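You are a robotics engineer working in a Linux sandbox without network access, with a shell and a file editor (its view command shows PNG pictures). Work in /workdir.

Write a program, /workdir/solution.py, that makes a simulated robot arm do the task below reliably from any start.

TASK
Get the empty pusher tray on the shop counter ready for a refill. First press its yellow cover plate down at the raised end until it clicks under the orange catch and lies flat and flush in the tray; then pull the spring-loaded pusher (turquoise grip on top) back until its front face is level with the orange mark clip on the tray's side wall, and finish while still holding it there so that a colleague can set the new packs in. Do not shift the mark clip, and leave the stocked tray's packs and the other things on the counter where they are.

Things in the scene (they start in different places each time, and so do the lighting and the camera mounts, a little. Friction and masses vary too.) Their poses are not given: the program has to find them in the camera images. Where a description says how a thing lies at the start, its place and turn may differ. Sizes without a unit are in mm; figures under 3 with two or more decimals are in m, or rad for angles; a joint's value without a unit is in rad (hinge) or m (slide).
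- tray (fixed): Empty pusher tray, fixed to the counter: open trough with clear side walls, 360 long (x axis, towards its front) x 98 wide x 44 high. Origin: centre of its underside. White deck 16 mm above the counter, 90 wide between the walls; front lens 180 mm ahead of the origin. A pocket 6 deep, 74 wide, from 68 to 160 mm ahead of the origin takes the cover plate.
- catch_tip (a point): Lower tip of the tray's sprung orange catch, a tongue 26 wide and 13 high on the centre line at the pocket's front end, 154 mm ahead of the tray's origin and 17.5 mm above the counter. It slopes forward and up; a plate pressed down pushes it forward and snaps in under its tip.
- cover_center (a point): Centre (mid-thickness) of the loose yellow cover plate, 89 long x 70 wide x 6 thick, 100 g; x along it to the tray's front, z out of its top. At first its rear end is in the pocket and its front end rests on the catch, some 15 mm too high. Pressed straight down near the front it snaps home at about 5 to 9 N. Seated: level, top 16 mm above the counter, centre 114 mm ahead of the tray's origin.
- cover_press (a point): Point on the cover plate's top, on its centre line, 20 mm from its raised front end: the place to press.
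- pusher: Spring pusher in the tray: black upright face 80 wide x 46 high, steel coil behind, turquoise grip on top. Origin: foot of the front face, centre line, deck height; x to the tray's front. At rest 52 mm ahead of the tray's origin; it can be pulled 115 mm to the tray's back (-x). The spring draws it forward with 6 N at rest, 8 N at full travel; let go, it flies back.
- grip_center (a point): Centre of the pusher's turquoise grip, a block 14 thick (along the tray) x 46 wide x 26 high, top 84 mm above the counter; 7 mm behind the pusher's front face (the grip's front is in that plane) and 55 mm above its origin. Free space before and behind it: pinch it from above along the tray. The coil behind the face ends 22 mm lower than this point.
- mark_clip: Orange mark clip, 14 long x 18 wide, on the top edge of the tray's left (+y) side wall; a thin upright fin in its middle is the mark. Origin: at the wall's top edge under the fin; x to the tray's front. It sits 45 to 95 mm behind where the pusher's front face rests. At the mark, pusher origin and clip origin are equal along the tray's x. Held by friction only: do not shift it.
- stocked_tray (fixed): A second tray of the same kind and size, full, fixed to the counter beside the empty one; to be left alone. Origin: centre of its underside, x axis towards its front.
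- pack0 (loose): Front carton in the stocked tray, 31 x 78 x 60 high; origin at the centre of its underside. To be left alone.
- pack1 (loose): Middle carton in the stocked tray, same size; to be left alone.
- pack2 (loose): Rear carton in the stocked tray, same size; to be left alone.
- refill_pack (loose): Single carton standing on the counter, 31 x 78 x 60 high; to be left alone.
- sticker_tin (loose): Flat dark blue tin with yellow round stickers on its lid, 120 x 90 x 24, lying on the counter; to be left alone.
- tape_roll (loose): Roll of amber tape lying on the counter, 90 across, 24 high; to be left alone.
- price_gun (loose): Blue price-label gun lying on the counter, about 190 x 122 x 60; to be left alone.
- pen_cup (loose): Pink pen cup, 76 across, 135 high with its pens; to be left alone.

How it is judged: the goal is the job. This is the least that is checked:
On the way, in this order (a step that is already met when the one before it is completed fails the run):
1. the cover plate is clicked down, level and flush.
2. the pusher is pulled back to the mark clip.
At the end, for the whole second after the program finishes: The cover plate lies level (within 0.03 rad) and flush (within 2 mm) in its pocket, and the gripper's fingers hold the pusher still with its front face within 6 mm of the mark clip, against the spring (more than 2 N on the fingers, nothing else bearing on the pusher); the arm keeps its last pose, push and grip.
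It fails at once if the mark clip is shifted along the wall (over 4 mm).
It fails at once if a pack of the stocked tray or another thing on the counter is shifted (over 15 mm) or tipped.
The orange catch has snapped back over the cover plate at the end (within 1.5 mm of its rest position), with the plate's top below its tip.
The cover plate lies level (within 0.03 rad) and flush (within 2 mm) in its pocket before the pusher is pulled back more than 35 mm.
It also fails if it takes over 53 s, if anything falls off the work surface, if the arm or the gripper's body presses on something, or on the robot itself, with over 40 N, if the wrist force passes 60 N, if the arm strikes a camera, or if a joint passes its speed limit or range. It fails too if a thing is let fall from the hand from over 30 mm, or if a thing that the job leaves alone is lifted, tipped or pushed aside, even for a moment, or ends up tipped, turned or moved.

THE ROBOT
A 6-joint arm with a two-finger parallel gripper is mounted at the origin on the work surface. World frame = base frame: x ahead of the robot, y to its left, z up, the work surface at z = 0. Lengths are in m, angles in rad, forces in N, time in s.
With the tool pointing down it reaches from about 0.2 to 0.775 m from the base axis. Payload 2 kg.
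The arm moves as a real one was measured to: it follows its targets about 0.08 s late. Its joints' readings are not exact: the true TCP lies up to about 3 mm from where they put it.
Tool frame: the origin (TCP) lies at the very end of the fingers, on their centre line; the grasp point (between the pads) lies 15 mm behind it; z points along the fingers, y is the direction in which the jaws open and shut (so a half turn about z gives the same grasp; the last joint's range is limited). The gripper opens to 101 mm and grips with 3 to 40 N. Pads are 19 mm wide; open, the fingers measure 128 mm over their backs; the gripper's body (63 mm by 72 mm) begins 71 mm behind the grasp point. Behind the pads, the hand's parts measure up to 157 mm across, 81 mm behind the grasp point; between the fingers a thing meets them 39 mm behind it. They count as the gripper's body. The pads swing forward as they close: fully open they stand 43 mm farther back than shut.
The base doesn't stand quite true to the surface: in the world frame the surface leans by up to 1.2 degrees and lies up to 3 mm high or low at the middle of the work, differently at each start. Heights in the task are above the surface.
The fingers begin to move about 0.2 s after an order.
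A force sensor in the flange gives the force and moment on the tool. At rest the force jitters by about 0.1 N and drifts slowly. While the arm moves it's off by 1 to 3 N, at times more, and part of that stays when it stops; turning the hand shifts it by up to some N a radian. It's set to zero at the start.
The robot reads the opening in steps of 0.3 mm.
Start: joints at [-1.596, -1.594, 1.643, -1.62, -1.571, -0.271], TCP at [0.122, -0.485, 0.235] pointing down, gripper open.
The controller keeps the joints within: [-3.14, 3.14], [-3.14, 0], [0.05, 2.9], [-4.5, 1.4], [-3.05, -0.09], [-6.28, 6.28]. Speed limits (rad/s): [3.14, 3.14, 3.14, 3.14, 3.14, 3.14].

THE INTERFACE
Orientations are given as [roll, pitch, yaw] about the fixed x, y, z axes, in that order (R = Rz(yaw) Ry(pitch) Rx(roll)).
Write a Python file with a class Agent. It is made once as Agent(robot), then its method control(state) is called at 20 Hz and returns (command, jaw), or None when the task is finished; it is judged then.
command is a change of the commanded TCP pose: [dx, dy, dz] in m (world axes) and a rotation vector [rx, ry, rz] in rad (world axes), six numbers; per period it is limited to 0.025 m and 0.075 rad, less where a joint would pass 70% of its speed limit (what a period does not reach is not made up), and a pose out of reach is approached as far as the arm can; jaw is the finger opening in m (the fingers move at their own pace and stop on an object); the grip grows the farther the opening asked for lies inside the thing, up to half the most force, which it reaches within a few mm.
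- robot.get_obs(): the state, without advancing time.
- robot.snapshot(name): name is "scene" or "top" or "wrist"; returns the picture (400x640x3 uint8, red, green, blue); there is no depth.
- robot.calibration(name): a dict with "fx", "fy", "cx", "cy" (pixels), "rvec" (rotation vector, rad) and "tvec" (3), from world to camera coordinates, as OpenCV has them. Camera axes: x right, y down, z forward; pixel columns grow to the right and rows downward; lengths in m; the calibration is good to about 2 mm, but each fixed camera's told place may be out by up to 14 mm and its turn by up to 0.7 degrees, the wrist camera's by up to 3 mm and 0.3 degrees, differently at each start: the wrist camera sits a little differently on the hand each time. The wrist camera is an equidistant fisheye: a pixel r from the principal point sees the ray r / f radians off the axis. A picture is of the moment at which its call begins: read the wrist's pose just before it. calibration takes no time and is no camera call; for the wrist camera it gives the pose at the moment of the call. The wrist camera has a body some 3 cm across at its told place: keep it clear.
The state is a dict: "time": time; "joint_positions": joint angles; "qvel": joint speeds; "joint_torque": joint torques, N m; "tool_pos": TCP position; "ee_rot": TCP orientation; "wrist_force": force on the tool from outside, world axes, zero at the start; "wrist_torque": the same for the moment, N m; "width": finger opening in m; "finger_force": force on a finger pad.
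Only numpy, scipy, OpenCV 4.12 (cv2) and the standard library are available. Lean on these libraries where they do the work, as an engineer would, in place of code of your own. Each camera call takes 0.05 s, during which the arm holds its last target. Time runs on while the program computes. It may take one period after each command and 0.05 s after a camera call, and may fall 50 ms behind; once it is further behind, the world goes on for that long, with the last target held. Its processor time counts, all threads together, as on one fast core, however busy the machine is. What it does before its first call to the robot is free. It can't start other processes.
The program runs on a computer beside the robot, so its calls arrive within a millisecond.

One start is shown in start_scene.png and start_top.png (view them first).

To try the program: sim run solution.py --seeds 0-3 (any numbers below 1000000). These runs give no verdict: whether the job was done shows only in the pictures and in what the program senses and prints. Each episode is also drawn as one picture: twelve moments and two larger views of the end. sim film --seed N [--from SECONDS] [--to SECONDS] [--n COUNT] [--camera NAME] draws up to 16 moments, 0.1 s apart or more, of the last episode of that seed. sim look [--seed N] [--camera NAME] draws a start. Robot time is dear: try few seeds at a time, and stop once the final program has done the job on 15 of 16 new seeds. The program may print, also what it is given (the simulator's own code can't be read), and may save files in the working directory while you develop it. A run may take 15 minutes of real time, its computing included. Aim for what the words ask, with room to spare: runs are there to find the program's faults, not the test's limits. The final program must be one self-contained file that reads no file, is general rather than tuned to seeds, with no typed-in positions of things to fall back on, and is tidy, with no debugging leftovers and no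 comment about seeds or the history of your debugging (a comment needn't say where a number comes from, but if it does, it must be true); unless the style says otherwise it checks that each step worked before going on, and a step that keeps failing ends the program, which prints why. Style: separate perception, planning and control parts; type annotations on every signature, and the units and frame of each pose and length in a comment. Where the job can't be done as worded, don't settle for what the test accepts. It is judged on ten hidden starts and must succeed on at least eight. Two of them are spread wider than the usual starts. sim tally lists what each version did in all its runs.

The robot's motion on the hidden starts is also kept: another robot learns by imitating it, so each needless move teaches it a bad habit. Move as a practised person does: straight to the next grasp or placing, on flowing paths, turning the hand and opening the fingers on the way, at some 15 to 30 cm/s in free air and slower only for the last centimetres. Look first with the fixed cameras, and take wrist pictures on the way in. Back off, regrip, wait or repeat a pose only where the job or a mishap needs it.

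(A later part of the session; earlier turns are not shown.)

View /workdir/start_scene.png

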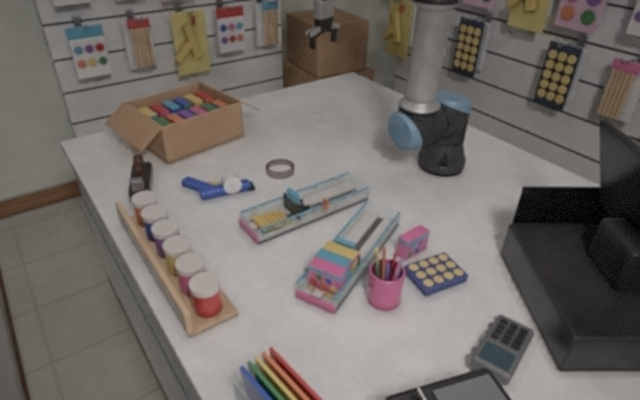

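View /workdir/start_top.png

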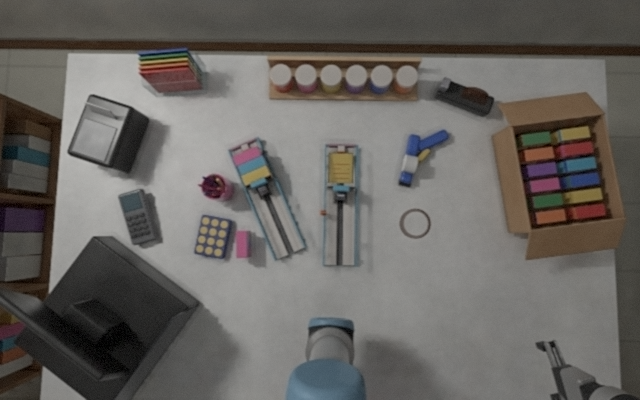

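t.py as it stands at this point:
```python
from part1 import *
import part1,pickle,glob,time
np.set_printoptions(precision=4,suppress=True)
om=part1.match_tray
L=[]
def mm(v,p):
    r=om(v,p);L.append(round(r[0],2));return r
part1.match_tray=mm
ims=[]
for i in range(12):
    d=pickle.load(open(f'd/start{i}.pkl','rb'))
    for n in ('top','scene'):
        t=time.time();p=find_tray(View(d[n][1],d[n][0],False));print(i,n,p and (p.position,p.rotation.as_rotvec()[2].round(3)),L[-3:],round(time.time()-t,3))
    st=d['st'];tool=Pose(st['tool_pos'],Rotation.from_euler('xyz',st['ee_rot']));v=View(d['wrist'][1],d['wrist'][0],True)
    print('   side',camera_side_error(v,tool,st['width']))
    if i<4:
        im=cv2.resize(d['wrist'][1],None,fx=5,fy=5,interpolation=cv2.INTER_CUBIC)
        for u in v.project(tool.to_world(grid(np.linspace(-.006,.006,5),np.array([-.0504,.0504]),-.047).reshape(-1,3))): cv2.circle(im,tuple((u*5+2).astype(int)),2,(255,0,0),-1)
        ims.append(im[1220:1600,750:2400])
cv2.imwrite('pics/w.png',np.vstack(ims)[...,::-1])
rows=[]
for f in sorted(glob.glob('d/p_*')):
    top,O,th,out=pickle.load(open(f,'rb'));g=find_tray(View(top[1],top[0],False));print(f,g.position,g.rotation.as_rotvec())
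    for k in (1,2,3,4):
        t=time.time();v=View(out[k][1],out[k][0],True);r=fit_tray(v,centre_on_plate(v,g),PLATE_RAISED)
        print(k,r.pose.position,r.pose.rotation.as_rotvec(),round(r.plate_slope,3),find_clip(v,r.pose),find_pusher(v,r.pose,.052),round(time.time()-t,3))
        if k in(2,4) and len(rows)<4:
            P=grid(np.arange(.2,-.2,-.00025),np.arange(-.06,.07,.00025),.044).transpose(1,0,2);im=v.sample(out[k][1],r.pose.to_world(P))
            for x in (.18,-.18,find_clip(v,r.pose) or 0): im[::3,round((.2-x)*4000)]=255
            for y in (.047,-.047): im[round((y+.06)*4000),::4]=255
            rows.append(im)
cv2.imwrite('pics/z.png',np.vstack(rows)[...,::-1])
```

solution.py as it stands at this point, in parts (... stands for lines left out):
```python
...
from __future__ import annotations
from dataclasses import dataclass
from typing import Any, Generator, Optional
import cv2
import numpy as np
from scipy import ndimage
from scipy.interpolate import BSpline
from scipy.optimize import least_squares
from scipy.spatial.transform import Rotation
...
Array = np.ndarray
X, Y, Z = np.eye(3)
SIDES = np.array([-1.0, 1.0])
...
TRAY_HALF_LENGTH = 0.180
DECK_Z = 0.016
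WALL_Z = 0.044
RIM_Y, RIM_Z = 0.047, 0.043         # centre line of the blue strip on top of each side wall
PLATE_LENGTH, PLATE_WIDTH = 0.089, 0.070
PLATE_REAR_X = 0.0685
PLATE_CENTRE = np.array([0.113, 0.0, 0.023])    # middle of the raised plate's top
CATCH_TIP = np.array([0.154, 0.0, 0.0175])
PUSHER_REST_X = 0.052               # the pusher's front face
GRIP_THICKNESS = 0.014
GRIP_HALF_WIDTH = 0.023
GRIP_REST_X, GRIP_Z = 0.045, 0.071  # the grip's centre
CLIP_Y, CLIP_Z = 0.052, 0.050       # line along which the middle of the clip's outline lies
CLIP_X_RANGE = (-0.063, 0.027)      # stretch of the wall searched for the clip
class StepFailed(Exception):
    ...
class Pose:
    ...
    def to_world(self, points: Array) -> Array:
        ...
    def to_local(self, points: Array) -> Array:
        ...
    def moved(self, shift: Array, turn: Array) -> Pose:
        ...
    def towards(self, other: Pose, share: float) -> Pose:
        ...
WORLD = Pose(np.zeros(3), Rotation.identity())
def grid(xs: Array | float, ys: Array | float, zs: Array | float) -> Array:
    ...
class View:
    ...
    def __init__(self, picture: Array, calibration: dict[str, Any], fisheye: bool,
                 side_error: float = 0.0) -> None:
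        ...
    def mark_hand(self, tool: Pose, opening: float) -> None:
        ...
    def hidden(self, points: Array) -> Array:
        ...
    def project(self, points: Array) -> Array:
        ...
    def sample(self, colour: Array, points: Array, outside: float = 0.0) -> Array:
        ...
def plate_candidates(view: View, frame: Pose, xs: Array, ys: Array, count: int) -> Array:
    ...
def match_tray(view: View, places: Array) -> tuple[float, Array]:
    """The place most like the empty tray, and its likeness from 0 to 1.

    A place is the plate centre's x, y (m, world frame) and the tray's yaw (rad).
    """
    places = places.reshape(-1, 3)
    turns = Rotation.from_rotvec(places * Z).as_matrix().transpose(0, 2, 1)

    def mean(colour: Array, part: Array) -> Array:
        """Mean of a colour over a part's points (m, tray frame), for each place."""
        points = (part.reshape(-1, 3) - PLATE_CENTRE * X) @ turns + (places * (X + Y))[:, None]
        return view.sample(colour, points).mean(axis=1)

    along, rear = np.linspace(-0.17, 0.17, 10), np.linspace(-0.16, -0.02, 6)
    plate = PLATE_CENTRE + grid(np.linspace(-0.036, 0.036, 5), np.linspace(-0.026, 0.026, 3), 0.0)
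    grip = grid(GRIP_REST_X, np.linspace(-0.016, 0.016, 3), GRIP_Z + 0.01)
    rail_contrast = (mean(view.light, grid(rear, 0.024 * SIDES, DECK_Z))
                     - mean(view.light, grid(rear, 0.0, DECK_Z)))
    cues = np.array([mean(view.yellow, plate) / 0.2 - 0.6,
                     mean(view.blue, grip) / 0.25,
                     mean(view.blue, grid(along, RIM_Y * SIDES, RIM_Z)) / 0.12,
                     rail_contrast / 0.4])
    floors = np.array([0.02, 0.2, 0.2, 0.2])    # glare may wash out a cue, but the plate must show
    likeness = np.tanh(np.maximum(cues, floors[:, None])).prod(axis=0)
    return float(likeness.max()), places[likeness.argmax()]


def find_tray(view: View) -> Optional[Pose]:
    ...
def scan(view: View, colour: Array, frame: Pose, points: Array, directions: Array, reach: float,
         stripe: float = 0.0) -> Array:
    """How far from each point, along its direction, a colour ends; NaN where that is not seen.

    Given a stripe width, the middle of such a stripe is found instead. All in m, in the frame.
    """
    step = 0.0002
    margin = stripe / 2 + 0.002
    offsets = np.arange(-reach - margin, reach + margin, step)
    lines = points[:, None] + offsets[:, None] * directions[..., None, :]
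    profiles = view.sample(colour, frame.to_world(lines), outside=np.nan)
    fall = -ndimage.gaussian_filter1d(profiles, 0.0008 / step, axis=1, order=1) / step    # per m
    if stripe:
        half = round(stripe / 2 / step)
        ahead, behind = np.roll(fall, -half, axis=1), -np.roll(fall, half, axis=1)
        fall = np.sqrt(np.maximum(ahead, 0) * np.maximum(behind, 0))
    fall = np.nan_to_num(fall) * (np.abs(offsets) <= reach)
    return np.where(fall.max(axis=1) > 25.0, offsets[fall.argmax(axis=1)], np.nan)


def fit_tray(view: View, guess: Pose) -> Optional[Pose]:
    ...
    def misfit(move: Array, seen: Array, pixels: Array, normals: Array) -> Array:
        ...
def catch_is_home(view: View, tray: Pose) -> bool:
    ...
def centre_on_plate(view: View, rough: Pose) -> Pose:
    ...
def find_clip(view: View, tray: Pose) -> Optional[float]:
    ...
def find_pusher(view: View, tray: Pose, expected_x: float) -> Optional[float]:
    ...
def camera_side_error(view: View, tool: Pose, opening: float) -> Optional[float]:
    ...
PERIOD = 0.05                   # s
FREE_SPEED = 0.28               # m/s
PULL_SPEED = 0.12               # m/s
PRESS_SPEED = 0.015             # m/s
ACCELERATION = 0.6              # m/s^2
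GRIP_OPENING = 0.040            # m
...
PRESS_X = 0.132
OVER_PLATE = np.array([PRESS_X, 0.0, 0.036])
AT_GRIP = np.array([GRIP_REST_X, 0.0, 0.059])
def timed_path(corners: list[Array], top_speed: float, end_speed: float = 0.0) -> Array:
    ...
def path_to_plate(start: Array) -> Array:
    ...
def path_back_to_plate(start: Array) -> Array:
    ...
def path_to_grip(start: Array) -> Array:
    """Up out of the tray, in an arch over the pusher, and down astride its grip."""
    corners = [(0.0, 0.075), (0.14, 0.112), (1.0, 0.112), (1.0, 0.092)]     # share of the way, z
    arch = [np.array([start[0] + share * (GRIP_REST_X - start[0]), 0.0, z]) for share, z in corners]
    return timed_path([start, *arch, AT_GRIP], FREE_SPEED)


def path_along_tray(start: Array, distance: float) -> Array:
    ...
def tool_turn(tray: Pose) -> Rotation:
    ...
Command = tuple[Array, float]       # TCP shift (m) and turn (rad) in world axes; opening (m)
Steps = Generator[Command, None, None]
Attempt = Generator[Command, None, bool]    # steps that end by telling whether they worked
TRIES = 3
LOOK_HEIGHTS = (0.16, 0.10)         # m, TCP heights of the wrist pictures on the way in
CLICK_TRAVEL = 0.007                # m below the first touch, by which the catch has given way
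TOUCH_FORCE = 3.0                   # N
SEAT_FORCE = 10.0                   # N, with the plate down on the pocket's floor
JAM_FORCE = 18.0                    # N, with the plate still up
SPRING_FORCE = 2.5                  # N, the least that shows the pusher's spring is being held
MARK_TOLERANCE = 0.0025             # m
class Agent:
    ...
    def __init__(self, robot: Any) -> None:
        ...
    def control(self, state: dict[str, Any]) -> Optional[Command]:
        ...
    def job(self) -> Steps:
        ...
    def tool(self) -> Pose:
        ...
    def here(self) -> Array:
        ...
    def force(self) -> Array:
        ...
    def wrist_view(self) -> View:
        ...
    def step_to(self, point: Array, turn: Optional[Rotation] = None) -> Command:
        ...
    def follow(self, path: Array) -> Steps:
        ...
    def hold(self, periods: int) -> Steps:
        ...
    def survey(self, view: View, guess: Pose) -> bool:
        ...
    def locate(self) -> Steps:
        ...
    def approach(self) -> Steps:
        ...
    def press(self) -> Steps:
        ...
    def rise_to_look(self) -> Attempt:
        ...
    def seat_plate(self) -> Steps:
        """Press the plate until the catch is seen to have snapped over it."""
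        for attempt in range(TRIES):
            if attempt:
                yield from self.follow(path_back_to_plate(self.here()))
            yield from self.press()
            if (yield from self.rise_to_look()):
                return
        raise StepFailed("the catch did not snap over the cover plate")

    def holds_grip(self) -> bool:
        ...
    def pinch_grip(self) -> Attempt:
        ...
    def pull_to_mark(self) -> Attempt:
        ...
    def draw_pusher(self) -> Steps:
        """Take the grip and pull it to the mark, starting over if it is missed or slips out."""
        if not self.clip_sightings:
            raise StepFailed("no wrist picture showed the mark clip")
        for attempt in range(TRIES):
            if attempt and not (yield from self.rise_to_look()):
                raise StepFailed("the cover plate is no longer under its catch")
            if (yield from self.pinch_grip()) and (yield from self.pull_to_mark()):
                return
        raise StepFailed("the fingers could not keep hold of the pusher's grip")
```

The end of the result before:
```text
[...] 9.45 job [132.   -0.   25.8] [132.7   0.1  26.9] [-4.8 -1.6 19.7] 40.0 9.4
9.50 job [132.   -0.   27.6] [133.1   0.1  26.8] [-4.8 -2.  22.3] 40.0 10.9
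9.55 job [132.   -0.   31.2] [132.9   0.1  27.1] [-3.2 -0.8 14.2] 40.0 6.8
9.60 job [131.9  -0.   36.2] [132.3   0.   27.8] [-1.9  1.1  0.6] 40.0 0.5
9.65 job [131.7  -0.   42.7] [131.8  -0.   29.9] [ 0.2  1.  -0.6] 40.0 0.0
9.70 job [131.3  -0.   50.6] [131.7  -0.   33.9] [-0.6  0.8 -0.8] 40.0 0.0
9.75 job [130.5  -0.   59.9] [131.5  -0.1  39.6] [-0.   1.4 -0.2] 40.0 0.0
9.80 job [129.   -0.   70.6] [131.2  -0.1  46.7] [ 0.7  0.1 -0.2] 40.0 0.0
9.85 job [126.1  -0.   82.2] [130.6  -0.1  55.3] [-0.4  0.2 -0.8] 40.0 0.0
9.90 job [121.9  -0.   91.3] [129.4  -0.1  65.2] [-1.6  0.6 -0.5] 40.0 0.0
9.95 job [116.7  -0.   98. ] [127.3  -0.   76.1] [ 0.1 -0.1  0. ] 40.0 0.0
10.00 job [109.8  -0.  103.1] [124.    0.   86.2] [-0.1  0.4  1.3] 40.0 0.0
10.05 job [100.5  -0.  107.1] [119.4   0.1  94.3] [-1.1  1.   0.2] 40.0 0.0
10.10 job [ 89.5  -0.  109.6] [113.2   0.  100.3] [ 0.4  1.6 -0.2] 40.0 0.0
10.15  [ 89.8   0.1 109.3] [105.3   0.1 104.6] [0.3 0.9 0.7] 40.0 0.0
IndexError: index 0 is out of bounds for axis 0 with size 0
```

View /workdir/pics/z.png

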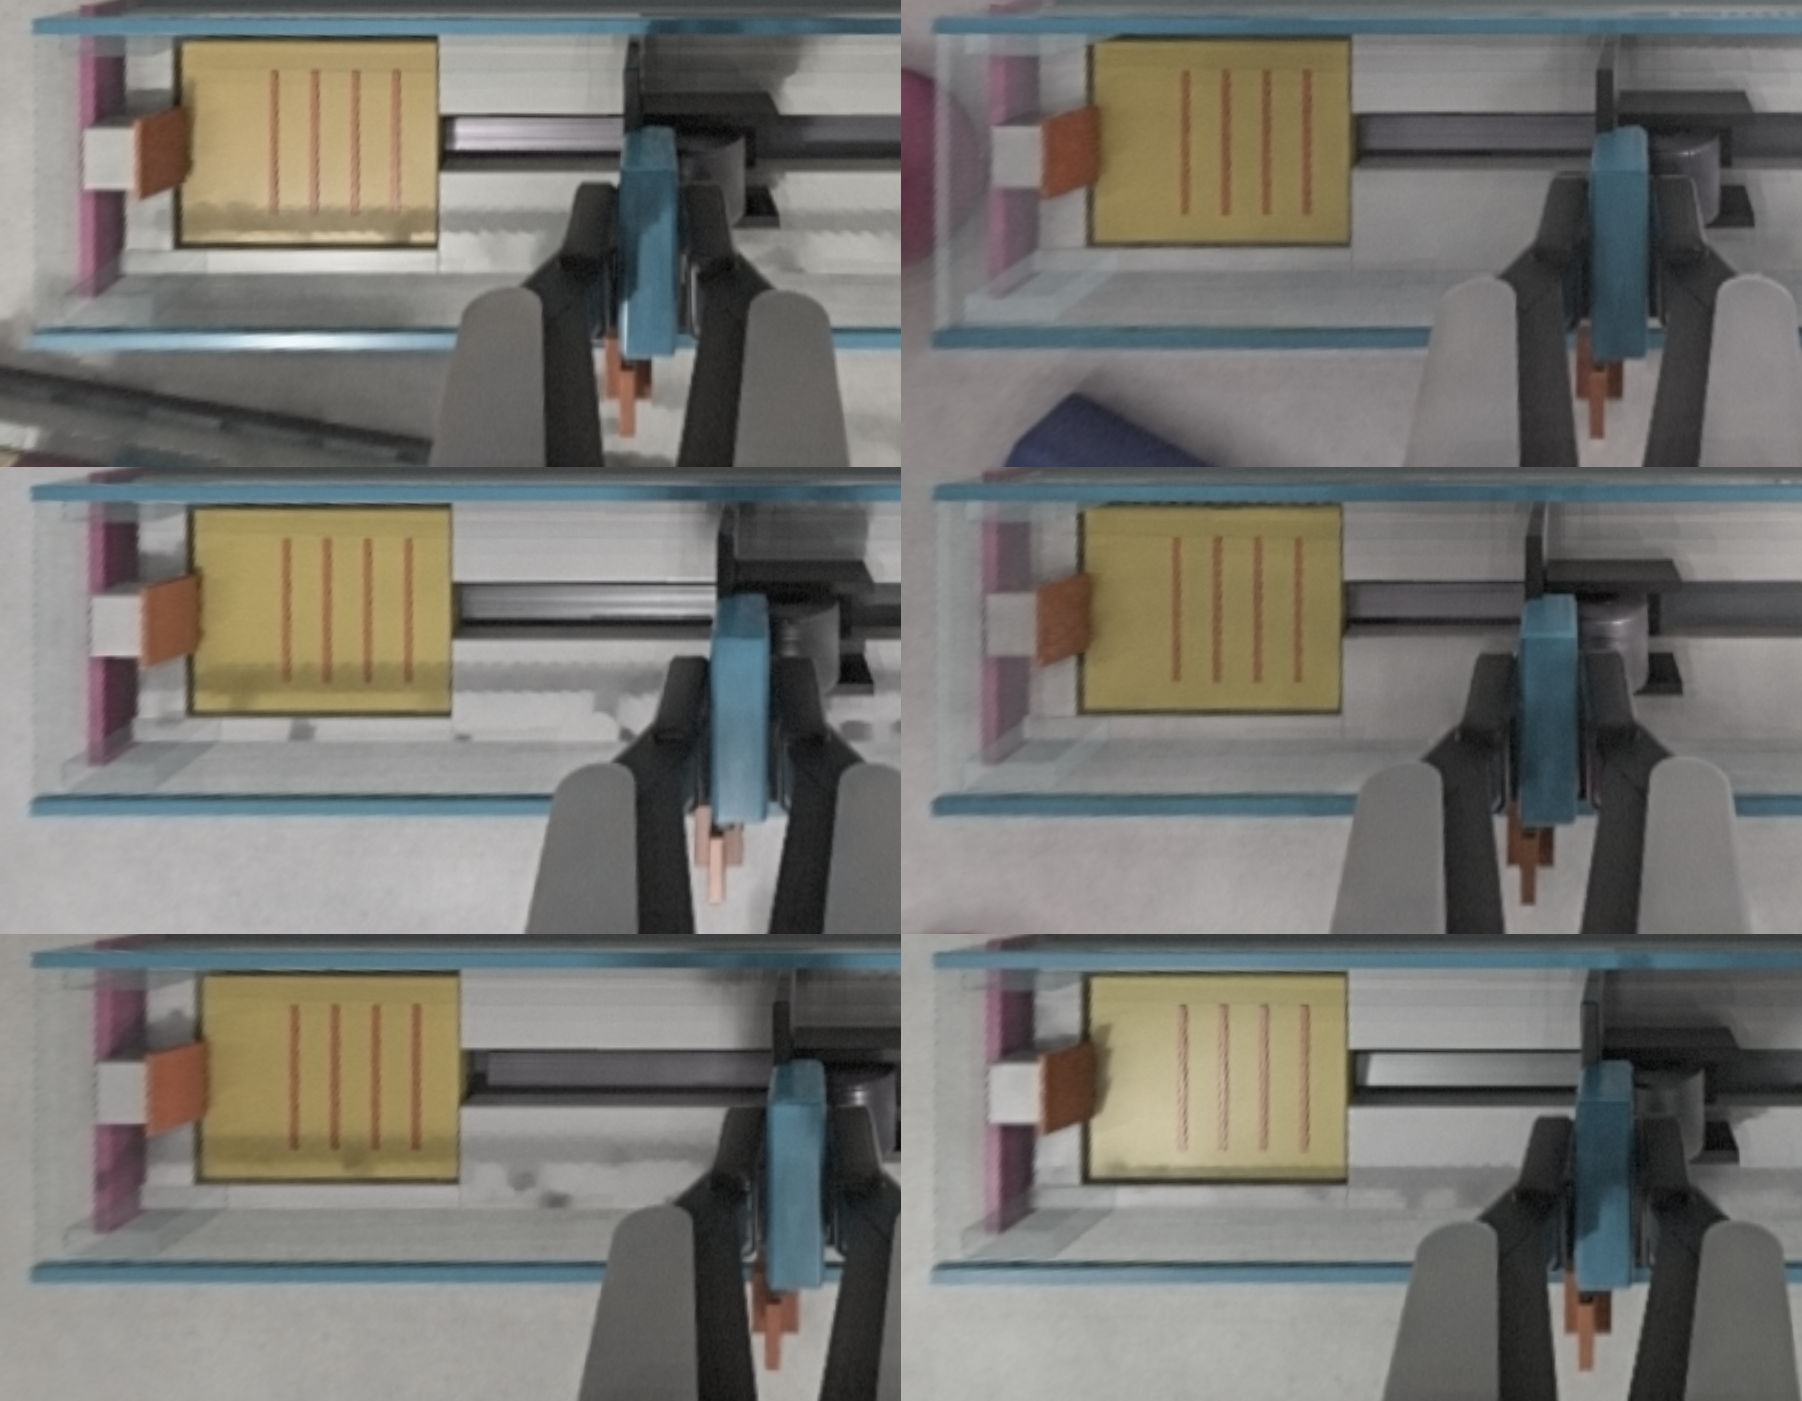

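```bash
cd /workdir; python3 - <<'E'
for f in ('solution.py','fault.py'):
    s=open(f).read()
    a="            if attempt:\n                yield from self.follow(path_back"
    assert a in s
    open(f,'w').write(s.replace(a,"            if attempt:\n                self.jaw = 0.0\n                yield from self.follow(path_back"))
E
sim run fault.py --seeds 4
cat > t.py <<'E'
from solution import *
import solution,pickle,glob
om=solution.match_tray;L=[]
def mm(v,p):
    r=om(v,p);L.append(round(r[0],3));return r
solution.match_tray=mm
c=pickle.load(open('d/start0.pkl','rb'))['top'][0];T=[];S=[]
for i in range(1,61):
    im=cv2.imread(f'pics/look_{i}.png')[...,::-1].copy();v=View(im,c,False);p=find_tray(v);S.append(sorted(L[-3:])[::-1][:2]+[p.rotation.as_rotvec()[2]])
    T.append(v.sample(im,p.to_world(grid(np.arange(.2,-.2,-.0015),np.arange(.075,-.075,-.0015),.03))))
S=np.array(S);print(im.shape,np.sort(S[:,0])[:6],S[:,1].max(),S[:,2].min(),S[:,2].max())
cv2.imwrite('pics/w.png',np.vstack([np.hstack(T[i:i+15]) for i in range(0,60,15)])[...,::-1])
E
python3 t.py
```

View /workdir/pics/w.png

```text
seed 4: ran (14.3 s)
  peaks (forces smoothed over 0.04 s; joint_speed as a share of its limit): {'wrist_N': 40.99, 'joint_speed': 0.32}
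  printed:
    Done: plate seated, pusher held +0.1 mm from the mark against 8.0 N.
    presses 2 pinches 2
    [-2.701e-02  2.000e-05  5.910e-02] [ 7.3  3.1 -5.6] 0.013348
    [-2.700e-02  2.000e-05  5.909e-02] [ 7.5  3.  -5.1] 0.013348
    [-2.700e-02  2.000e-05  5.909e-02] [ 7.6  3.2 -5.4] 0.013348
    [-2.700e-02  2.000e-05  5.909e-02] [ 7.3  3.1 -5. ] 0.013348
    [-2.700e-02  2.000e-05  5.909e-02] [ 7.3  3.  -4.9] 0.013348
    log 384030 [-0.0203 -0.0209 -0.0207 -0.0205]
seed 4 drawn, picture: /workdir/pics/film_29_4.png
1 run
(400, 640, 3) [0.179 0.203 0.213 0.215 0.218 0.22 ] 0.02 -0.18325932025647912 0.23007401307685163
```

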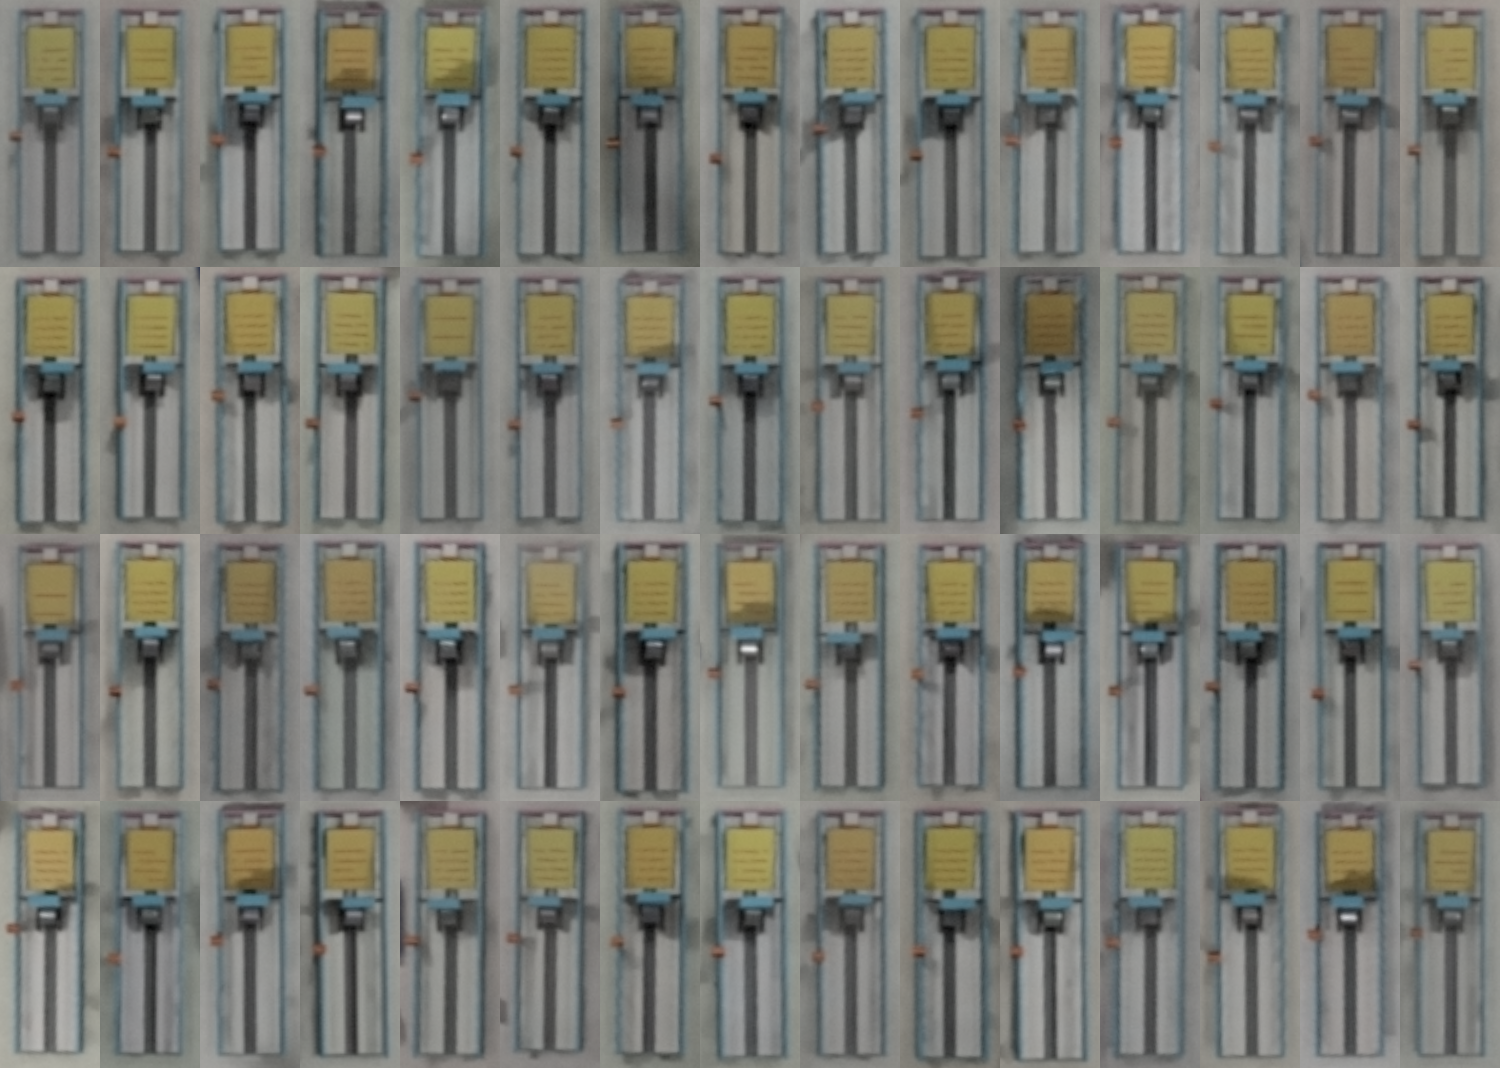

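```bash
cd /workdir; python3 - <<'E'
for f in ('solution.py','fault.py'):
    s=open(f).read()
    a='''            if attempt and not (yield from self.rise_to_look()):
                raise StepFailed("the cover plate is no longer under its catch")
'''
    assert a in s
    s=s.replace(a,'''            if attempt:
                self.jaw = GRIP_OPENING
                yield from self.hold(6)     # the fingers must be free before the hand rises
                if not (yield from self.rise_to_look()):
                    raise StepFailed("the cover plate is no longer under its catch")
''')
    s=s.replace("    step = 0.0002\n","    step = 0.0002   # m\n").replace("    along, rear = np","    # The parts that are compared, m, tray frame.\n    along, rear = np").replace("# share of the way, z","# share of x, z (m)")
    open(f,'w').write(s)
E
sim run fault.py --seeds 4 | head -5; awk 'length>100' solution.py; cat solution.py
```

```text
seed 4: ran (14.6 s)
  peaks (forces smoothed over 0.04 s; joint_speed as a share of its limit): {'wrist_N': 21.65, 'joint_speed': 0.32}
  printed:
    Done: plate seated, pusher held -0.2 mm from the mark against 7.8 N.
    presses 2 pinches 2
"""Click a pusher tray's cover plate home, then hold its pusher back at the mark clip.

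Units are m, rad, N and s unless a comment says px. Frames:
  world  the robot's base frame, z up.
  tray   origin at the centre of the empty tray's underside, x to its front, y to its left, z up.
  tool   origin at the finger ends (TCP), z along the fingers, y along the jaws' travel.
"""
from __future__ import annotations

from dataclasses import dataclass
from typing import Any, Generator, Optional

import cv2
import numpy as np
from scipy import ndimage
from scipy.interpolate import BSpline
from scipy.optimize import least_squares
from scipy.spatial.transform import Rotation

cv2.setNumThreads(1)

Array = np.ndarray
X, Y, Z = np.eye(3)
SIDES = np.array([-1.0, 1.0])

# The tray's geometry: m, tray frame.
TRAY_HALF_LENGTH = 0.180
DECK_Z = 0.016
WALL_Z = 0.044
RIM_Y, RIM_Z = 0.047, 0.043         # centre line of the blue strip on top of each side wall
PLATE_LENGTH, PLATE_WIDTH = 0.089, 0.070
PLATE_REAR_X = 0.0685
PLATE_CENTRE = np.array([0.113, 0.0, 0.023])    # middle of the raised plate's top
CATCH_TIP = np.array([0.154, 0.0, 0.0175])
PUSHER_REST_X = 0.052               # the pusher's front face
GRIP_THICKNESS = 0.014
GRIP_HALF_WIDTH = 0.023
GRIP_REST_X, GRIP_Z = 0.045, 0.071  # the grip's centre
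CLIP_Y, CLIP_Z = 0.052, 0.050       # line along which the middle of the clip's outline lies
CLIP_X_RANGE = (-0.063, 0.027)      # stretch of the wall searched for the clip


class StepFailed(Exception):
    """A step of the job could not be done; the message says why."""


@dataclass(frozen=True)
class Pose:
    """A frame's place (m) and turn in the world frame."""
    position: Array
    rotation: Rotation

    def to_world(self, points: Array) -> Array:
        """Points (..., 3), m, from this frame to the world frame."""
        return points @ self.rotation.as_matrix().T + self.position

    def to_local(self, points: Array) -> Array:
        """Points (..., 3), m, from the world frame to this frame."""
        return (points - self.position) @ self.rotation.as_matrix()

    def moved(self, shift: Array, turn: Array) -> Pose:
        """This frame shifted (m) and turned (rotation vector, rad) in its own axes."""
        return Pose(self.to_world(shift), self.rotation * Rotation.from_rotvec(turn))

    def towards(self, other: Pose, share: float) -> Pose:
        """The pose that lies a share (0 to 1) of the way to another."""
        turn = (self.rotation.inv() * other.rotation).as_rotvec()
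        return self.moved(share * self.to_local(other.position), share * turn)


WORLD = Pose(np.zeros(3), Rotation.identity())


def grid(xs: Array | float, ys: Array | float, zs: Array | float) -> Array:
    """All combinations of the coordinates, as points (..., 3) without axes of length one."""
    return np.stack(np.meshgrid(xs, ys, zs, indexing="ij"), axis=-1).squeeze()


# ----------------------------------------------------------------------------------------------
# Perception
# ----------------------------------------------------------------------------------------------

class View:
    """One picture, its camera model, and maps of how strongly each pixel shows each colour."""

    def __init__(self, picture: Array, calibration: dict[str, Any], fisheye: bool,
                 side_error: float = 0.0) -> None:
        """side_error: m along the camera's x axis, from its told place to its true one."""
        self.fisheye = fisheye
        self.focal = np.array([calibration["fx"], calibration["fy"]])      # px
        self.centre = np.array([calibration["cx"], calibration["cy"]])     # px
        turn = Rotation.from_rotvec(calibration["rvec"]).inv()
        self.camera = Pose(turn.apply(side_error * X - calibration["tvec"]), turn)
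        # The grey counter fills most of every picture, which gives the white balance.
        sparse = picture[::8, ::8].reshape(-1, 3) + 1.0
        tint = np.median(sparse / sparse.mean(axis=1, keepdims=True), axis=0)
        red, green, blue = (channel * np.float32(1 / (cast * np.median(sparse)))
                            for channel, cast in zip(cv2.split(picture), tint))
        self.light = (red + green + blue) / 3
        level = self.light + 0.15       # the offset keeps noise in dark pixels from being a colour
        self.blue = (np.minimum(green, blue) - red) / level
        self.yellow = (np.minimum(red, green) - blue) / level
        self.orange = (red - green - np.maximum(2 * (blue - green), (green - blue) / 3)) / level
        self.hand = np.zeros(picture.shape[:2], np.uint8)

    def mark_hand(self, tool: Pose, opening: float) -> None:
        """Note the pixels that the hand hides, with its fingers at an opening, m."""
        tips = grid(0.013 * SIDES, (opening / 2 + 0.015) * SIDES, 0.0)      # m, tool frame
        links = grid(0.018 * SIDES, (opening / 2 + 0.030) * SIDES, np.array([-0.04, -0.09]))
        corners = self.project(tool.to_world(np.r_[tips.reshape(-1, 3), links.reshape(-1, 3)]))
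        cv2.fillConvexPoly(self.hand, cv2.convexHull(corners.astype(np.int32)), 1)

    def hidden(self, points: Array) -> Array:
        """Which of the world points (n, 3), m, lie behind the hand."""
        return self.sample(self.hand, points[None])[0] > 0

    def project(self, points: Array) -> Array:
        """Pixels (..., 2) at which world points (..., 3), m, are seen."""
        local = self.camera.to_local(points)
        across, depth = local[..., :2], local[..., 2:]
        if not self.fisheye:
            return self.centre + self.focal * across / depth
        radius = np.linalg.norm(across, axis=-1, keepdims=True) + 1e-12
        return self.centre + self.focal * across / radius * np.arctan2(radius, depth)

    def sample(self, colour: Array, points: Array, outside: float = 0.0) -> Array:
        """A colour map's values at world points (rows, columns, 3), m."""
        pixels = self.project(points).astype(np.float32)
        return cv2.remap(colour, pixels, None, cv2.INTER_LINEAR, borderValue=outside)


def plate_candidates(view: View, frame: Pose, xs: Array, ys: Array, count: int) -> Array:
    """Centres (count, 3) of the yellowest plate-sized patches over xs by ys; m, in that frame."""
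    points = grid(xs, ys, PLATE_CENTRE[2])
    yellow = np.clip(view.sample(view.yellow, frame.to_world(points)), 0.1, 0.3)
    size = np.round(np.array([PLATE_LENGTH, PLATE_WIDTH]) / (xs[1] - xs[0])).astype(int) | 1
    fill = ndimage.gaussian_filter(ndimage.uniform_filter(yellow, size, mode="constant"), 1.0)
    peaks = fill == ndimage.maximum_filter(fill, size)
    return points[peaks][np.argsort(-fill[peaks])[:count]]


def match_tray(view: View, places: Array) -> tuple[float, Array]:
    """The place most like the empty tray, and its likeness from 0 to 1.

    A place is the plate centre's x, y (m, world frame) and the tray's yaw (rad).
    """
    places = places.reshape(-1, 3)
    turns = Rotation.from_rotvec(places * Z).as_matrix().transpose(0, 2, 1)

    def mean(colour: Array, part: Array) -> Array:
        """Mean of a colour over a part's points (m, tray frame), for each place."""
        points = (part.reshape(-1, 3) - PLATE_CENTRE * X) @ turns + (places * (X + Y))[:, None]
        return view.sample(colour, points).mean(axis=1)

    # The parts that are compared, m, tray frame.
    along, rear = np.linspace(-0.17, 0.17, 10), np.linspace(-0.16, -0.02, 6)
    plate = PLATE_CENTRE + grid(np.linspace(-0.036, 0.036, 5), np.linspace(-0.026, 0.026, 3), 0.0)
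    grip = grid(GRIP_REST_X, np.linspace(-0.016, 0.016, 3), GRIP_Z + 0.01)
    rail_contrast = (mean(view.light, grid(rear, 0.024 * SIDES, DECK_Z))
                     - mean(view.light, grid(rear, 0.0, DECK_Z)))
    cues = np.array([mean(view.yellow, plate) / 0.2 - 0.6,
                     mean(view.blue, grip) / 0.25,
                     mean(view.blue, grid(along, RIM_Y * SIDES, RIM_Z)) / 0.12,
                     rail_contrast / 0.4])
    floors = np.array([0.02, 0.2, 0.2, 0.2])    # glare may wash out a cue, but the plate must show
    likeness = np.tanh(np.maximum(cues, floors[:, None])).prod(axis=0)
    return float(likeness.max()), places[likeness.argmax()]


def find_tray(view: View) -> Optional[Pose]:
    """The empty tray's rough pose, searched for all over the counter in a fixed camera's view."""
    ahead, across = np.arange(0.1, 0.82, 0.005), np.arange(-0.6, 0.6, 0.005)    # m, world frame
    near = np.linspace(-1.0, 1.0, 7)
    matches = [match_tray(view, grid(x, y, np.arange(-np.pi, np.pi, 0.03)))
               for x, y, _ in plate_candidates(view, WORLD, ahead, across, 8)]
    matches.sort(key=lambda match: -match[0])
    refined = [match_tray(view, place + grid(0.007 * near, 0.005 * near, 0.035 * near))
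               for _, place in matches[:3]]
    likeness, (x, y, yaw) = max(refined, key=lambda match: match[0])
    if likeness < 0.05:
        return None
    turn = Rotation.from_rotvec(yaw * Z)
    return Pose(np.array([x, y, 0.0]) - turn.apply(PLATE_CENTRE * X), turn)


def scan(view: View, colour: Array, frame: Pose, points: Array, directions: Array, reach: float,
         stripe: float = 0.0) -> Array:
    """How far from each point, along its direction, a colour ends; NaN where that is not seen.

    Given a stripe width, the middle of such a stripe is found instead. All in m, in the frame.
    """
    step = 0.0002   # m
    margin = stripe / 2 + 0.002
    offsets = np.arange(-reach - margin, reach + margin, step)
    lines = points[:, None] + offsets[:, None] * directions[..., None, :]
    profiles = view.sample(colour, frame.to_world(lines), outside=np.nan)
    fall = -ndimage.gaussian_filter1d(profiles, 0.0008 / step, axis=1, order=1) / step    # per m
    if stripe:
        half = round(stripe / 2 / step)
        ahead, behind = np.roll(fall, -half, axis=1), -np.roll(fall, half, axis=1)
        fall = np.sqrt(np.maximum(ahead, 0) * np.maximum(behind, 0))
    fall = np.nan_to_num(fall) * (np.abs(offsets) <= reach)
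    return np.where(fall.max(axis=1) > 25.0, offsets[fall.argmax(axis=1)], np.nan)


def fit_tray(view: View, guess: Pose) -> Optional[Pose]:
    """The tray's pose from its edges in a wrist picture, given a guess good to some 8 mm."""
    # Edge points (m, tray frame), the directions across them, and how far each is trusted.
    rims = grid(np.linspace(-0.17, 0.17, 24), RIM_Y * SIDES, RIM_Z).reshape(-1, 3)
    ends = grid(TRAY_HALF_LENGTH * SIDES, RIM_Y * SIDES, WALL_Z).reshape(-1, 3)
    heel = grid(PLATE_REAR_X, np.linspace(-0.027, 0.027, 6), DECK_Z)
    points = np.r_[rims, ends, heel]
    directions = np.r_[np.ones_like(rims) * Y, np.sign(ends) * X, np.ones_like(heel) * -X]
    weights = np.repeat([1.0, 1.5, 0.25], [len(rims), len(ends), len(heel)])
    spread = np.array([0.02, 0.02, 0.01, 0.01, 0.02, 0.1])      # of the shift (m) and turn (rad)

    def misfit(move: Array, seen: Array, pixels: Array, normals: Array) -> Array:
        """Weighted distances (px) of the moved model from the edges seen, then the move's prior."""
        error = view.project(guess.moved(move[:3], move[3:]).to_world(points[seen])) - pixels
        return np.r_[(error * normals).sum(axis=1) * weights[seen], move / spread]

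    move, pose = np.zeros(6), guess
    for reach in (0.012, 0.004):
        offsets = np.r_[scan(view, view.blue, pose, rims, Y, reach, stripe=0.005),
                        scan(view, view.blue, pose, ends, np.sign(ends) * X, reach),
                        scan(view, view.yellow, pose, heel, -X, reach)]
        seen = np.isfinite(offsets) & ~view.hidden(pose.to_world(points))
        if seen[:len(rims)].mean() < 0.5 or seen[len(rims):].sum() < 2:
            return None
        edges = (points + offsets[:, None] * directions)[seen]
        pixels = view.project(pose.to_world(edges))
        along = view.project(pose.to_world(edges + 0.001 * np.cross(directions[seen], Z))) - pixels
        normals = along[:, ::-1] * SIDES / np.linalg.norm(along, axis=1, keepdims=True)
        result = least_squares(misfit, move, x_scale=spread, loss="soft_l1", f_scale=0.5,
                               ftol=1e-3, max_nfev=12, args=(seen, pixels, normals))
        move = result.x
        pose = guess.moved(move[:3], move[3:])
    return pose if np.mean(np.abs(result.fun) < 1.5) > 0.75 else None


def catch_is_home(view: View, tray: Pose) -> bool:
    """Whether the catch's tip shows at its rest place, as it does only over a seated plate.

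    A raised plate hides the tip, and one that is part way down holds it forward.
    """
    tip = CATCH_TIP + grid(0.0, np.linspace(-0.009, 0.009, 7), 0.0)
    offsets = scan(view, view.orange, tray, tip, -X, 0.008)
    return bool(np.mean(np.abs(offsets) < 0.002) > 0.5)


def centre_on_plate(view: View, rough: Pose) -> Pose:
    """A rough tray pose, shifted so that its plate lies where the wrist picture shows it."""
    span = np.arange(-0.09, 0.09, 0.002)    # m, tray frame
    centre = plate_candidates(view, rough, PLATE_CENTRE[0] + span, span, 1)[0]
    return rough.moved(centre - PLATE_CENTRE, np.zeros(3))


def find_clip(view: View, tray: Pose) -> Optional[float]:
    """The mark clip's x, m, tray frame."""
    step = 0.0005   # m
    points = grid(np.arange(CLIP_X_RANGE[0] - 0.012, CLIP_X_RANGE[1] + 0.012, step),
                  CLIP_Y + np.arange(-0.025, 0.025, step), CLIP_Z)
    orange = ndimage.gaussian_filter(view.sample(view.orange, tray.to_world(points)), 1.5)
    on_wall = ndimage.uniform_filter(orange, 15) * (np.abs(points[..., 1] - CLIP_Y) < 0.005)
    core = np.unravel_index(on_wall.argmax(), on_wall.shape)
    surround = points[core] + grid(0.008 * SIDES, 0.012 * SIDES, 0.0).reshape(-1, 3)
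    if on_wall[core] < 0.1 or view.hidden(tray.to_world(surround)).any():
        return None
    # The opening takes off the thin pointer that runs down the wall's inside.
    mask = cv2.morphologyEx(np.uint8(orange > 0.4 * on_wall[core]), cv2.MORPH_OPEN, np.ones((9, 9)))
    labels, _ = ndimage.label(mask)
    blob = points[(labels == labels[core]) & (mask > 0)]
    area = len(blob) * step ** 2    # m^2
    return float(blob[:, 0].mean()) if 1.5e-4 < area < 8e-4 else None


def find_pusher(view: View, tray: Pose, expected_x: float) -> Optional[float]:
    """The x of the held pusher's front face, from the grip's near end; m, tray frame."""
    points = grid(expected_x - GRIP_THICKNESS / 2, -GRIP_HALF_WIDTH,
                  GRIP_Z + np.linspace(-0.004, 0.012, 7))
    offsets = scan(view, view.blue, tray, points, X, 0.012, stripe=GRIP_THICKNESS)
    return expected_x + float(np.nanmedian(offsets)) if np.isfinite(offsets).sum() >= 3 else None


def camera_side_error(view: View, tool: Pose, opening: float) -> Optional[float]:
    """How far (m) the wrist camera sits from its told place along the jaws' travel.

    The open fingers' dark pads stand evenly about the tool's centre line, so their seeming
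    offset from it is the camera's own, reversed.
    """
    pad = grid(np.linspace(-0.006, 0.006, 5), 0.0, -0.047)      # m, tool frame, near the pads' ends
    gaps = [np.median(scan(view, view.light, tool, pad + side * opening / 2 * Y, side * Y, 0.007))
            for side in (-1.0, 1.0)]
    error = float(gaps[0] - gaps[1]) / 2
    return error if np.isfinite(error) else None


# ----------------------------------------------------------------------------------------------
# Planning: TCP paths (n, 3) in m in the tray frame, one point for each control period
# ----------------------------------------------------------------------------------------------

PERIOD = 0.05                   # s
FREE_SPEED = 0.28               # m/s
PULL_SPEED = 0.12               # m/s
PRESS_SPEED = 0.015             # m/s
ACCELERATION = 0.6              # m/s^2
GRIP_OPENING = 0.040            # m
# TCP places, m, tray frame. At PRESS_X the shut fingers stay some 9 mm clear of the catch.
PRESS_X = 0.132
OVER_PLATE = np.array([PRESS_X, 0.0, 0.036])
AT_GRIP = np.array([GRIP_REST_X, 0.0, 0.059])


def timed_path(corners: list[Array], top_speed: float, end_speed: float = 0.0) -> Array:
    """A spline that rounds the corners (m), as fast as speed (m/s) and acceleration allow."""
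    degree = min(3, len(corners) - 1)
    knots = np.r_[np.zeros(degree), np.linspace(0, 1, len(corners) - degree + 1), np.ones(degree)]
    spline, u = BSpline(knots, np.array(corners), degree), np.linspace(0, 1, 300)
    points, tangent = spline(u), spline(u, 1)
    arc = np.r_[0.0, np.cumsum(np.linalg.norm(np.diff(points, axis=0), axis=1))]
    radius = (np.linalg.norm(tangent, axis=1) ** 3
              / (np.linalg.norm(np.cross(tangent, spline(u, 2)), axis=1) + 1e-15))
    speed = np.sqrt(np.min([ACCELERATION * 2 * arc, ACCELERATION * 1.5 * radius,
                            ACCELERATION * (arc[-1] - arc) + end_speed ** 2], axis=0))
    speed = np.minimum(speed, top_speed)
    times = np.r_[0.0, np.cumsum(2 * np.diff(arc) / (speed[1:] + speed[:-1]))]
    ticks = np.linspace(0, times[-1], int(np.ceil(times[-1] / PERIOD)) + 1)[1:]
    return spline(np.interp(ticks, times, u))


def path_to_plate(start: Array) -> Array:
    """High over the things on the counter, then curving down onto the plate."""
    above = np.array([PRESS_X, 0.0, 0.19])
    lead_in = above + 0.1 * (start - above) / np.linalg.norm(start - above)
    corners = [start, lead_in, above - 0.01 * Z, OVER_PLATE + 0.07 * Z, OVER_PLATE]
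    return timed_path(corners, FREE_SPEED, PRESS_SPEED)


def path_back_to_plate(start: Array) -> Array:
    """From above the tray down onto the plate for another press."""
    return timed_path([start, OVER_PLATE + 0.07 * Z, OVER_PLATE], FREE_SPEED, PRESS_SPEED)


def path_to_grip(start: Array) -> Array:
    """Up out of the tray, in an arch over the pusher, and down astride its grip."""
    corners = [(0.0, 0.075), (0.14, 0.112), (1.0, 0.112), (1.0, 0.092)]     # share of x, z (m)
    arch = [np.array([start[0] + share * (GRIP_REST_X - start[0]), 0.0, z]) for share, z in corners]
    return timed_path([start, *arch, AT_GRIP], FREE_SPEED)


def path_along_tray(start: Array, distance: float) -> Array:
    """Straight along the pusher's track by a distance, m, positive to the front."""
    return timed_path([start, start + distance * X], PULL_SPEED)


def tool_turn(tray: Pose) -> Rotation:
    """The tool's world orientation: fingers down, jaws along the tray, camera on its right side."""
    front = tray.rotation.apply(X)
    return Rotation.from_euler("xyz", [np.pi, 0.0, np.arctan2(front[1], front[0]) - np.pi / 2])


# ----------------------------------------------------------------------------------------------
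# Control
# ----------------------------------------------------------------------------------------------

Command = tuple[Array, float]       # TCP shift (m) and turn (rad) in world axes; opening (m)
Steps = Generator[Command, None, None]
Attempt = Generator[Command, None, bool]    # steps that end by telling whether they worked

TRIES = 3
LOOK_HEIGHTS = (0.16, 0.10)         # m, TCP heights of the wrist pictures on the way in
CLICK_TRAVEL = 0.007                # m below the first touch, by which the catch has given way
TOUCH_FORCE = 3.0                   # N
SEAT_FORCE = 10.0                   # N, with the plate down on the pocket's floor
JAM_FORCE = 18.0                    # N, with the plate still up
SPRING_FORCE = 2.5                  # N, the least that shows the pusher's spring is being held
MARK_TOLERANCE = 0.0025             # m


class Agent:
    """Runs the job one control period at a time."""

    def __init__(self, robot: Any) -> None:
        self.robot = robot
        self.state = robot.get_obs()
        self.target = self.tool()                   # commanded tool pose
        self.jaw = float(self.state["width"])       # commanded opening, m
        self.tray = WORLD                           # best estimate of the tray's pose
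        self.frame = WORLD                          # follows it smoothly; paths run in this frame
        self.clip_sightings: list[float] = []       # the clip's x, m, tray frame
        self.side_error = 0.0                       # of the wrist camera, m along the tool's y
        self.descent = np.empty((0, 3))             # rest of the path to the grip, m, tray frame
        self.unloaded = np.zeros(3)                 # force reading before the pinch, N, tray axes
        self.steps = self.job()

    def control(self, state: dict[str, Any]) -> Optional[Command]:
        self.state = state
        try:
            return next(self.steps, None)
        except StepFailed as reason:
            print(f"Stopped: {reason}.")
            return None

    def job(self) -> Steps:
        yield from self.locate()
        yield from self.approach()
        yield from self.seat_plate()
        yield from self.draw_pusher()

    # Sensing and moving

    def tool(self) -> Pose:
        """The tool's measured pose, world frame."""
        return Pose(np.array(self.state["tool_pos"]),
                    Rotation.from_euler("xyz", self.state["ee_rot"]))

    def here(self) -> Array:
        """The commanded TCP place, m, tray frame."""
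        return self.frame.to_local(self.target.position)

    def force(self) -> Array:
        """The force on the tool, N, tray axes."""
        return self.tray.rotation.inv().apply(self.state["wrist_force"])

    def wrist_view(self) -> View:
        self.state = self.robot.get_obs()
        calibration = self.robot.calibration("wrist")
        view = View(self.robot.snapshot("wrist"), calibration, True, self.side_error)
        view.mark_hand(self.tool(), self.state["width"])
        return view

    def step_to(self, point: Array, turn: Optional[Rotation] = None) -> Command:
        """The command for a TCP place (m, tray frame) and a world orientation."""
        self.frame = self.frame.towards(self.tray, 0.25)
        last = self.target
        self.target = Pose(self.frame.to_world(point),
                           tool_turn(self.frame) if turn is None else turn)
        return np.r_[self.target.position - last.position,
                     (self.target.rotation * last.rotation.inv()).as_rotvec()], self.jaw

    def follow(self, path: Array) -> Steps:
        for point in path:
            yield self.step_to(point)

    def hold(self, periods: int) -> Steps:
        for _ in range(periods):
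            yield np.zeros(6), self.jaw

    def survey(self, view: View, guess: Pose) -> bool:
        """Update the tray's pose and the clip's place from a wrist picture; False if unseen."""
        tray = fit_tray(view, guess)
        if tray is None:
            return False
        self.tray = tray
        clip_x = find_clip(view, tray)
        if clip_x is not None:
            self.clip_sightings.append(clip_x)
        return True

    # The steps of the job

    def locate(self) -> Steps:
        """Find the tray from above, and the wrist camera's offset from the open fingers."""
        self.side_error = camera_side_error(self.wrist_view(), self.tool(), self.jaw) or 0.0
        for _ in range(TRIES):
            tray = find_tray(View(self.robot.snapshot("top"), self.robot.calibration("top"), False))
            if tray is not None:
                self.tray = self.frame = tray
                return
            yield from self.hold(1)
        raise StepFailed("the top camera does not show the empty tray")

    def approach(self) -> Steps:
        """Fly to the plate, turning and shutting the hand and taking wrist pictures on the way."""
        path = path_to_plate(self.here())
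        looks = [int(np.argmax(path[:, 2] < height)) for height in LOOK_HEIGHTS]
        start, end = self.target, Pose(self.target.position, tool_turn(self.tray))
        self.jaw = 0.0
        for count, point in enumerate(path[:looks[0]], 1):
            share = (1 - np.cos(np.pi * count / looks[0])) / 2
            yield self.step_to(point, start.towards(end, share).rotation)
        for leg in np.split(path, looks)[1:]:
            for _ in range(TRIES):
                view = self.wrist_view()
                if self.survey(view, centre_on_plate(view, self.tray)):
                    break
                yield from self.hold(2)
            else:
                raise StepFailed("the wrist camera does not show the tray's edges")
            yield from self.follow(leg)

    def press(self) -> Steps:
        """Go straight down, through the click, until the plate gives no more."""
        unloaded = self.force()[2]
        touch_z = -np.inf       # TCP height at the first touch, m, world frame
        while self.here()[2] > DECK_Z - 0.012:
            load, z = self.force()[2] - unloaded, self.state["tool_pos"][2]
            if load > TOUCH_FORCE:
                touch_z = max(touch_z, z)
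            if load > (SEAT_FORCE if touch_z - z > CLICK_TRAVEL else JAM_FORCE):
                return
            yield self.step_to(self.here() - PRESS_SPEED * PERIOD * Z)
        raise StepFailed("the fingers met nothing firm where the plate should be")

    def rise_to_look(self) -> Attempt:
        """Start for the grip, opening the fingers; at the arch's top, see if the plate is home."""
        path = path_to_grip(self.here())
        rise, self.descent = np.split(path, [path[:, 2].argmax()])
        for point in rise:
            if point[2] > OVER_PLATE[2]:
                self.jaw = GRIP_OPENING
            yield self.step_to(point)
        view = self.wrist_view()
        self.survey(view, self.tray)
        return catch_is_home(view, self.tray)

    def seat_plate(self) -> Steps:
        """Press the plate until the catch is seen to have snapped over it."""
        for attempt in range(TRIES):
            if attempt:
                self.jaw = 0.0
                yield from self.follow(path_back_to_plate(self.here()))
            yield from self.press()
            if (yield from self.rise_to_look()):
                return
        raise StepFailed("the catch did not snap over the cover plate")

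    def holds_grip(self) -> bool:
        return (abs(self.state["width"] - GRIP_THICKNESS) < 0.003
                and self.state["finger_force"] > 10.0)

    def pinch_grip(self) -> Attempt:
        """Come down astride the grip; the fingers are ordered shut early, as they start late."""
        for point in self.descent:
            if point[2] < GRIP_Z - 0.004:
                self.jaw = 0.0
            yield self.step_to(point)
        for _ in range(20):
            if self.holds_grip():
                return True
            if self.state["width"] > GRIP_THICKNESS + 0.01:
                self.unloaded = self.force()
            yield from self.hold(1)
        return False

    def pull_to_mark(self) -> Attempt:
        """Pull until the pusher's face is seen level with the mark; False if the grip is lost."""
        mark_x, face_x = float(np.median(self.clip_sightings)), PUSHER_REST_X     # m, tray frame
        for _ in range(TRIES):
            yield from self.follow(path_along_tray(self.here(), mark_x - face_x))
            yield from self.hold(4)     # the arm trails its target
            if not self.holds_grip():
                return False
            view = self.wrist_view()
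            tray = fit_tray(view, self.tray) or self.tray
            held_x = tray.to_local(self.tool().position)[0] + GRIP_THICKNESS / 2
            seen_x = find_pusher(view, tray, held_x)
            face_x = held_x if seen_x is None else seen_x
            if abs(face_x - mark_x) < MARK_TOLERANCE:
                spring = (self.force() - self.unloaded)[0]
                if spring < SPRING_FORCE:
                    raise StepFailed("the pusher's spring does not bear on the fingers")
                print(f"Done: plate seated, pusher held {1000 * (face_x - mark_x):+.1f} mm "
                      f"from the mark against {spring:.1f} N.")
                return True
        raise StepFailed("the pusher would not come level with the mark")

    def draw_pusher(self) -> Steps:
        """Take the grip and pull it to the mark, starting over if it is missed or slips out."""
        if not self.clip_sightings:
            raise StepFailed("no wrist picture showed the mark clip")
        for attempt in range(TRIES):
            if attempt:
                self.jaw = GRIP_OPENING
                yield from self.hold(6)     # the fingers must be free before the hand rises
                if not (yield from self.rise_to_look()):
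                    raise StepFailed("the cover plate is no longer under its catch")
            if (yield from self.pinch_grip()) and (yield from self.pull_to_mark()):
                return
        raise StepFailed("the fingers could not keep hold of the pusher's grip")
```

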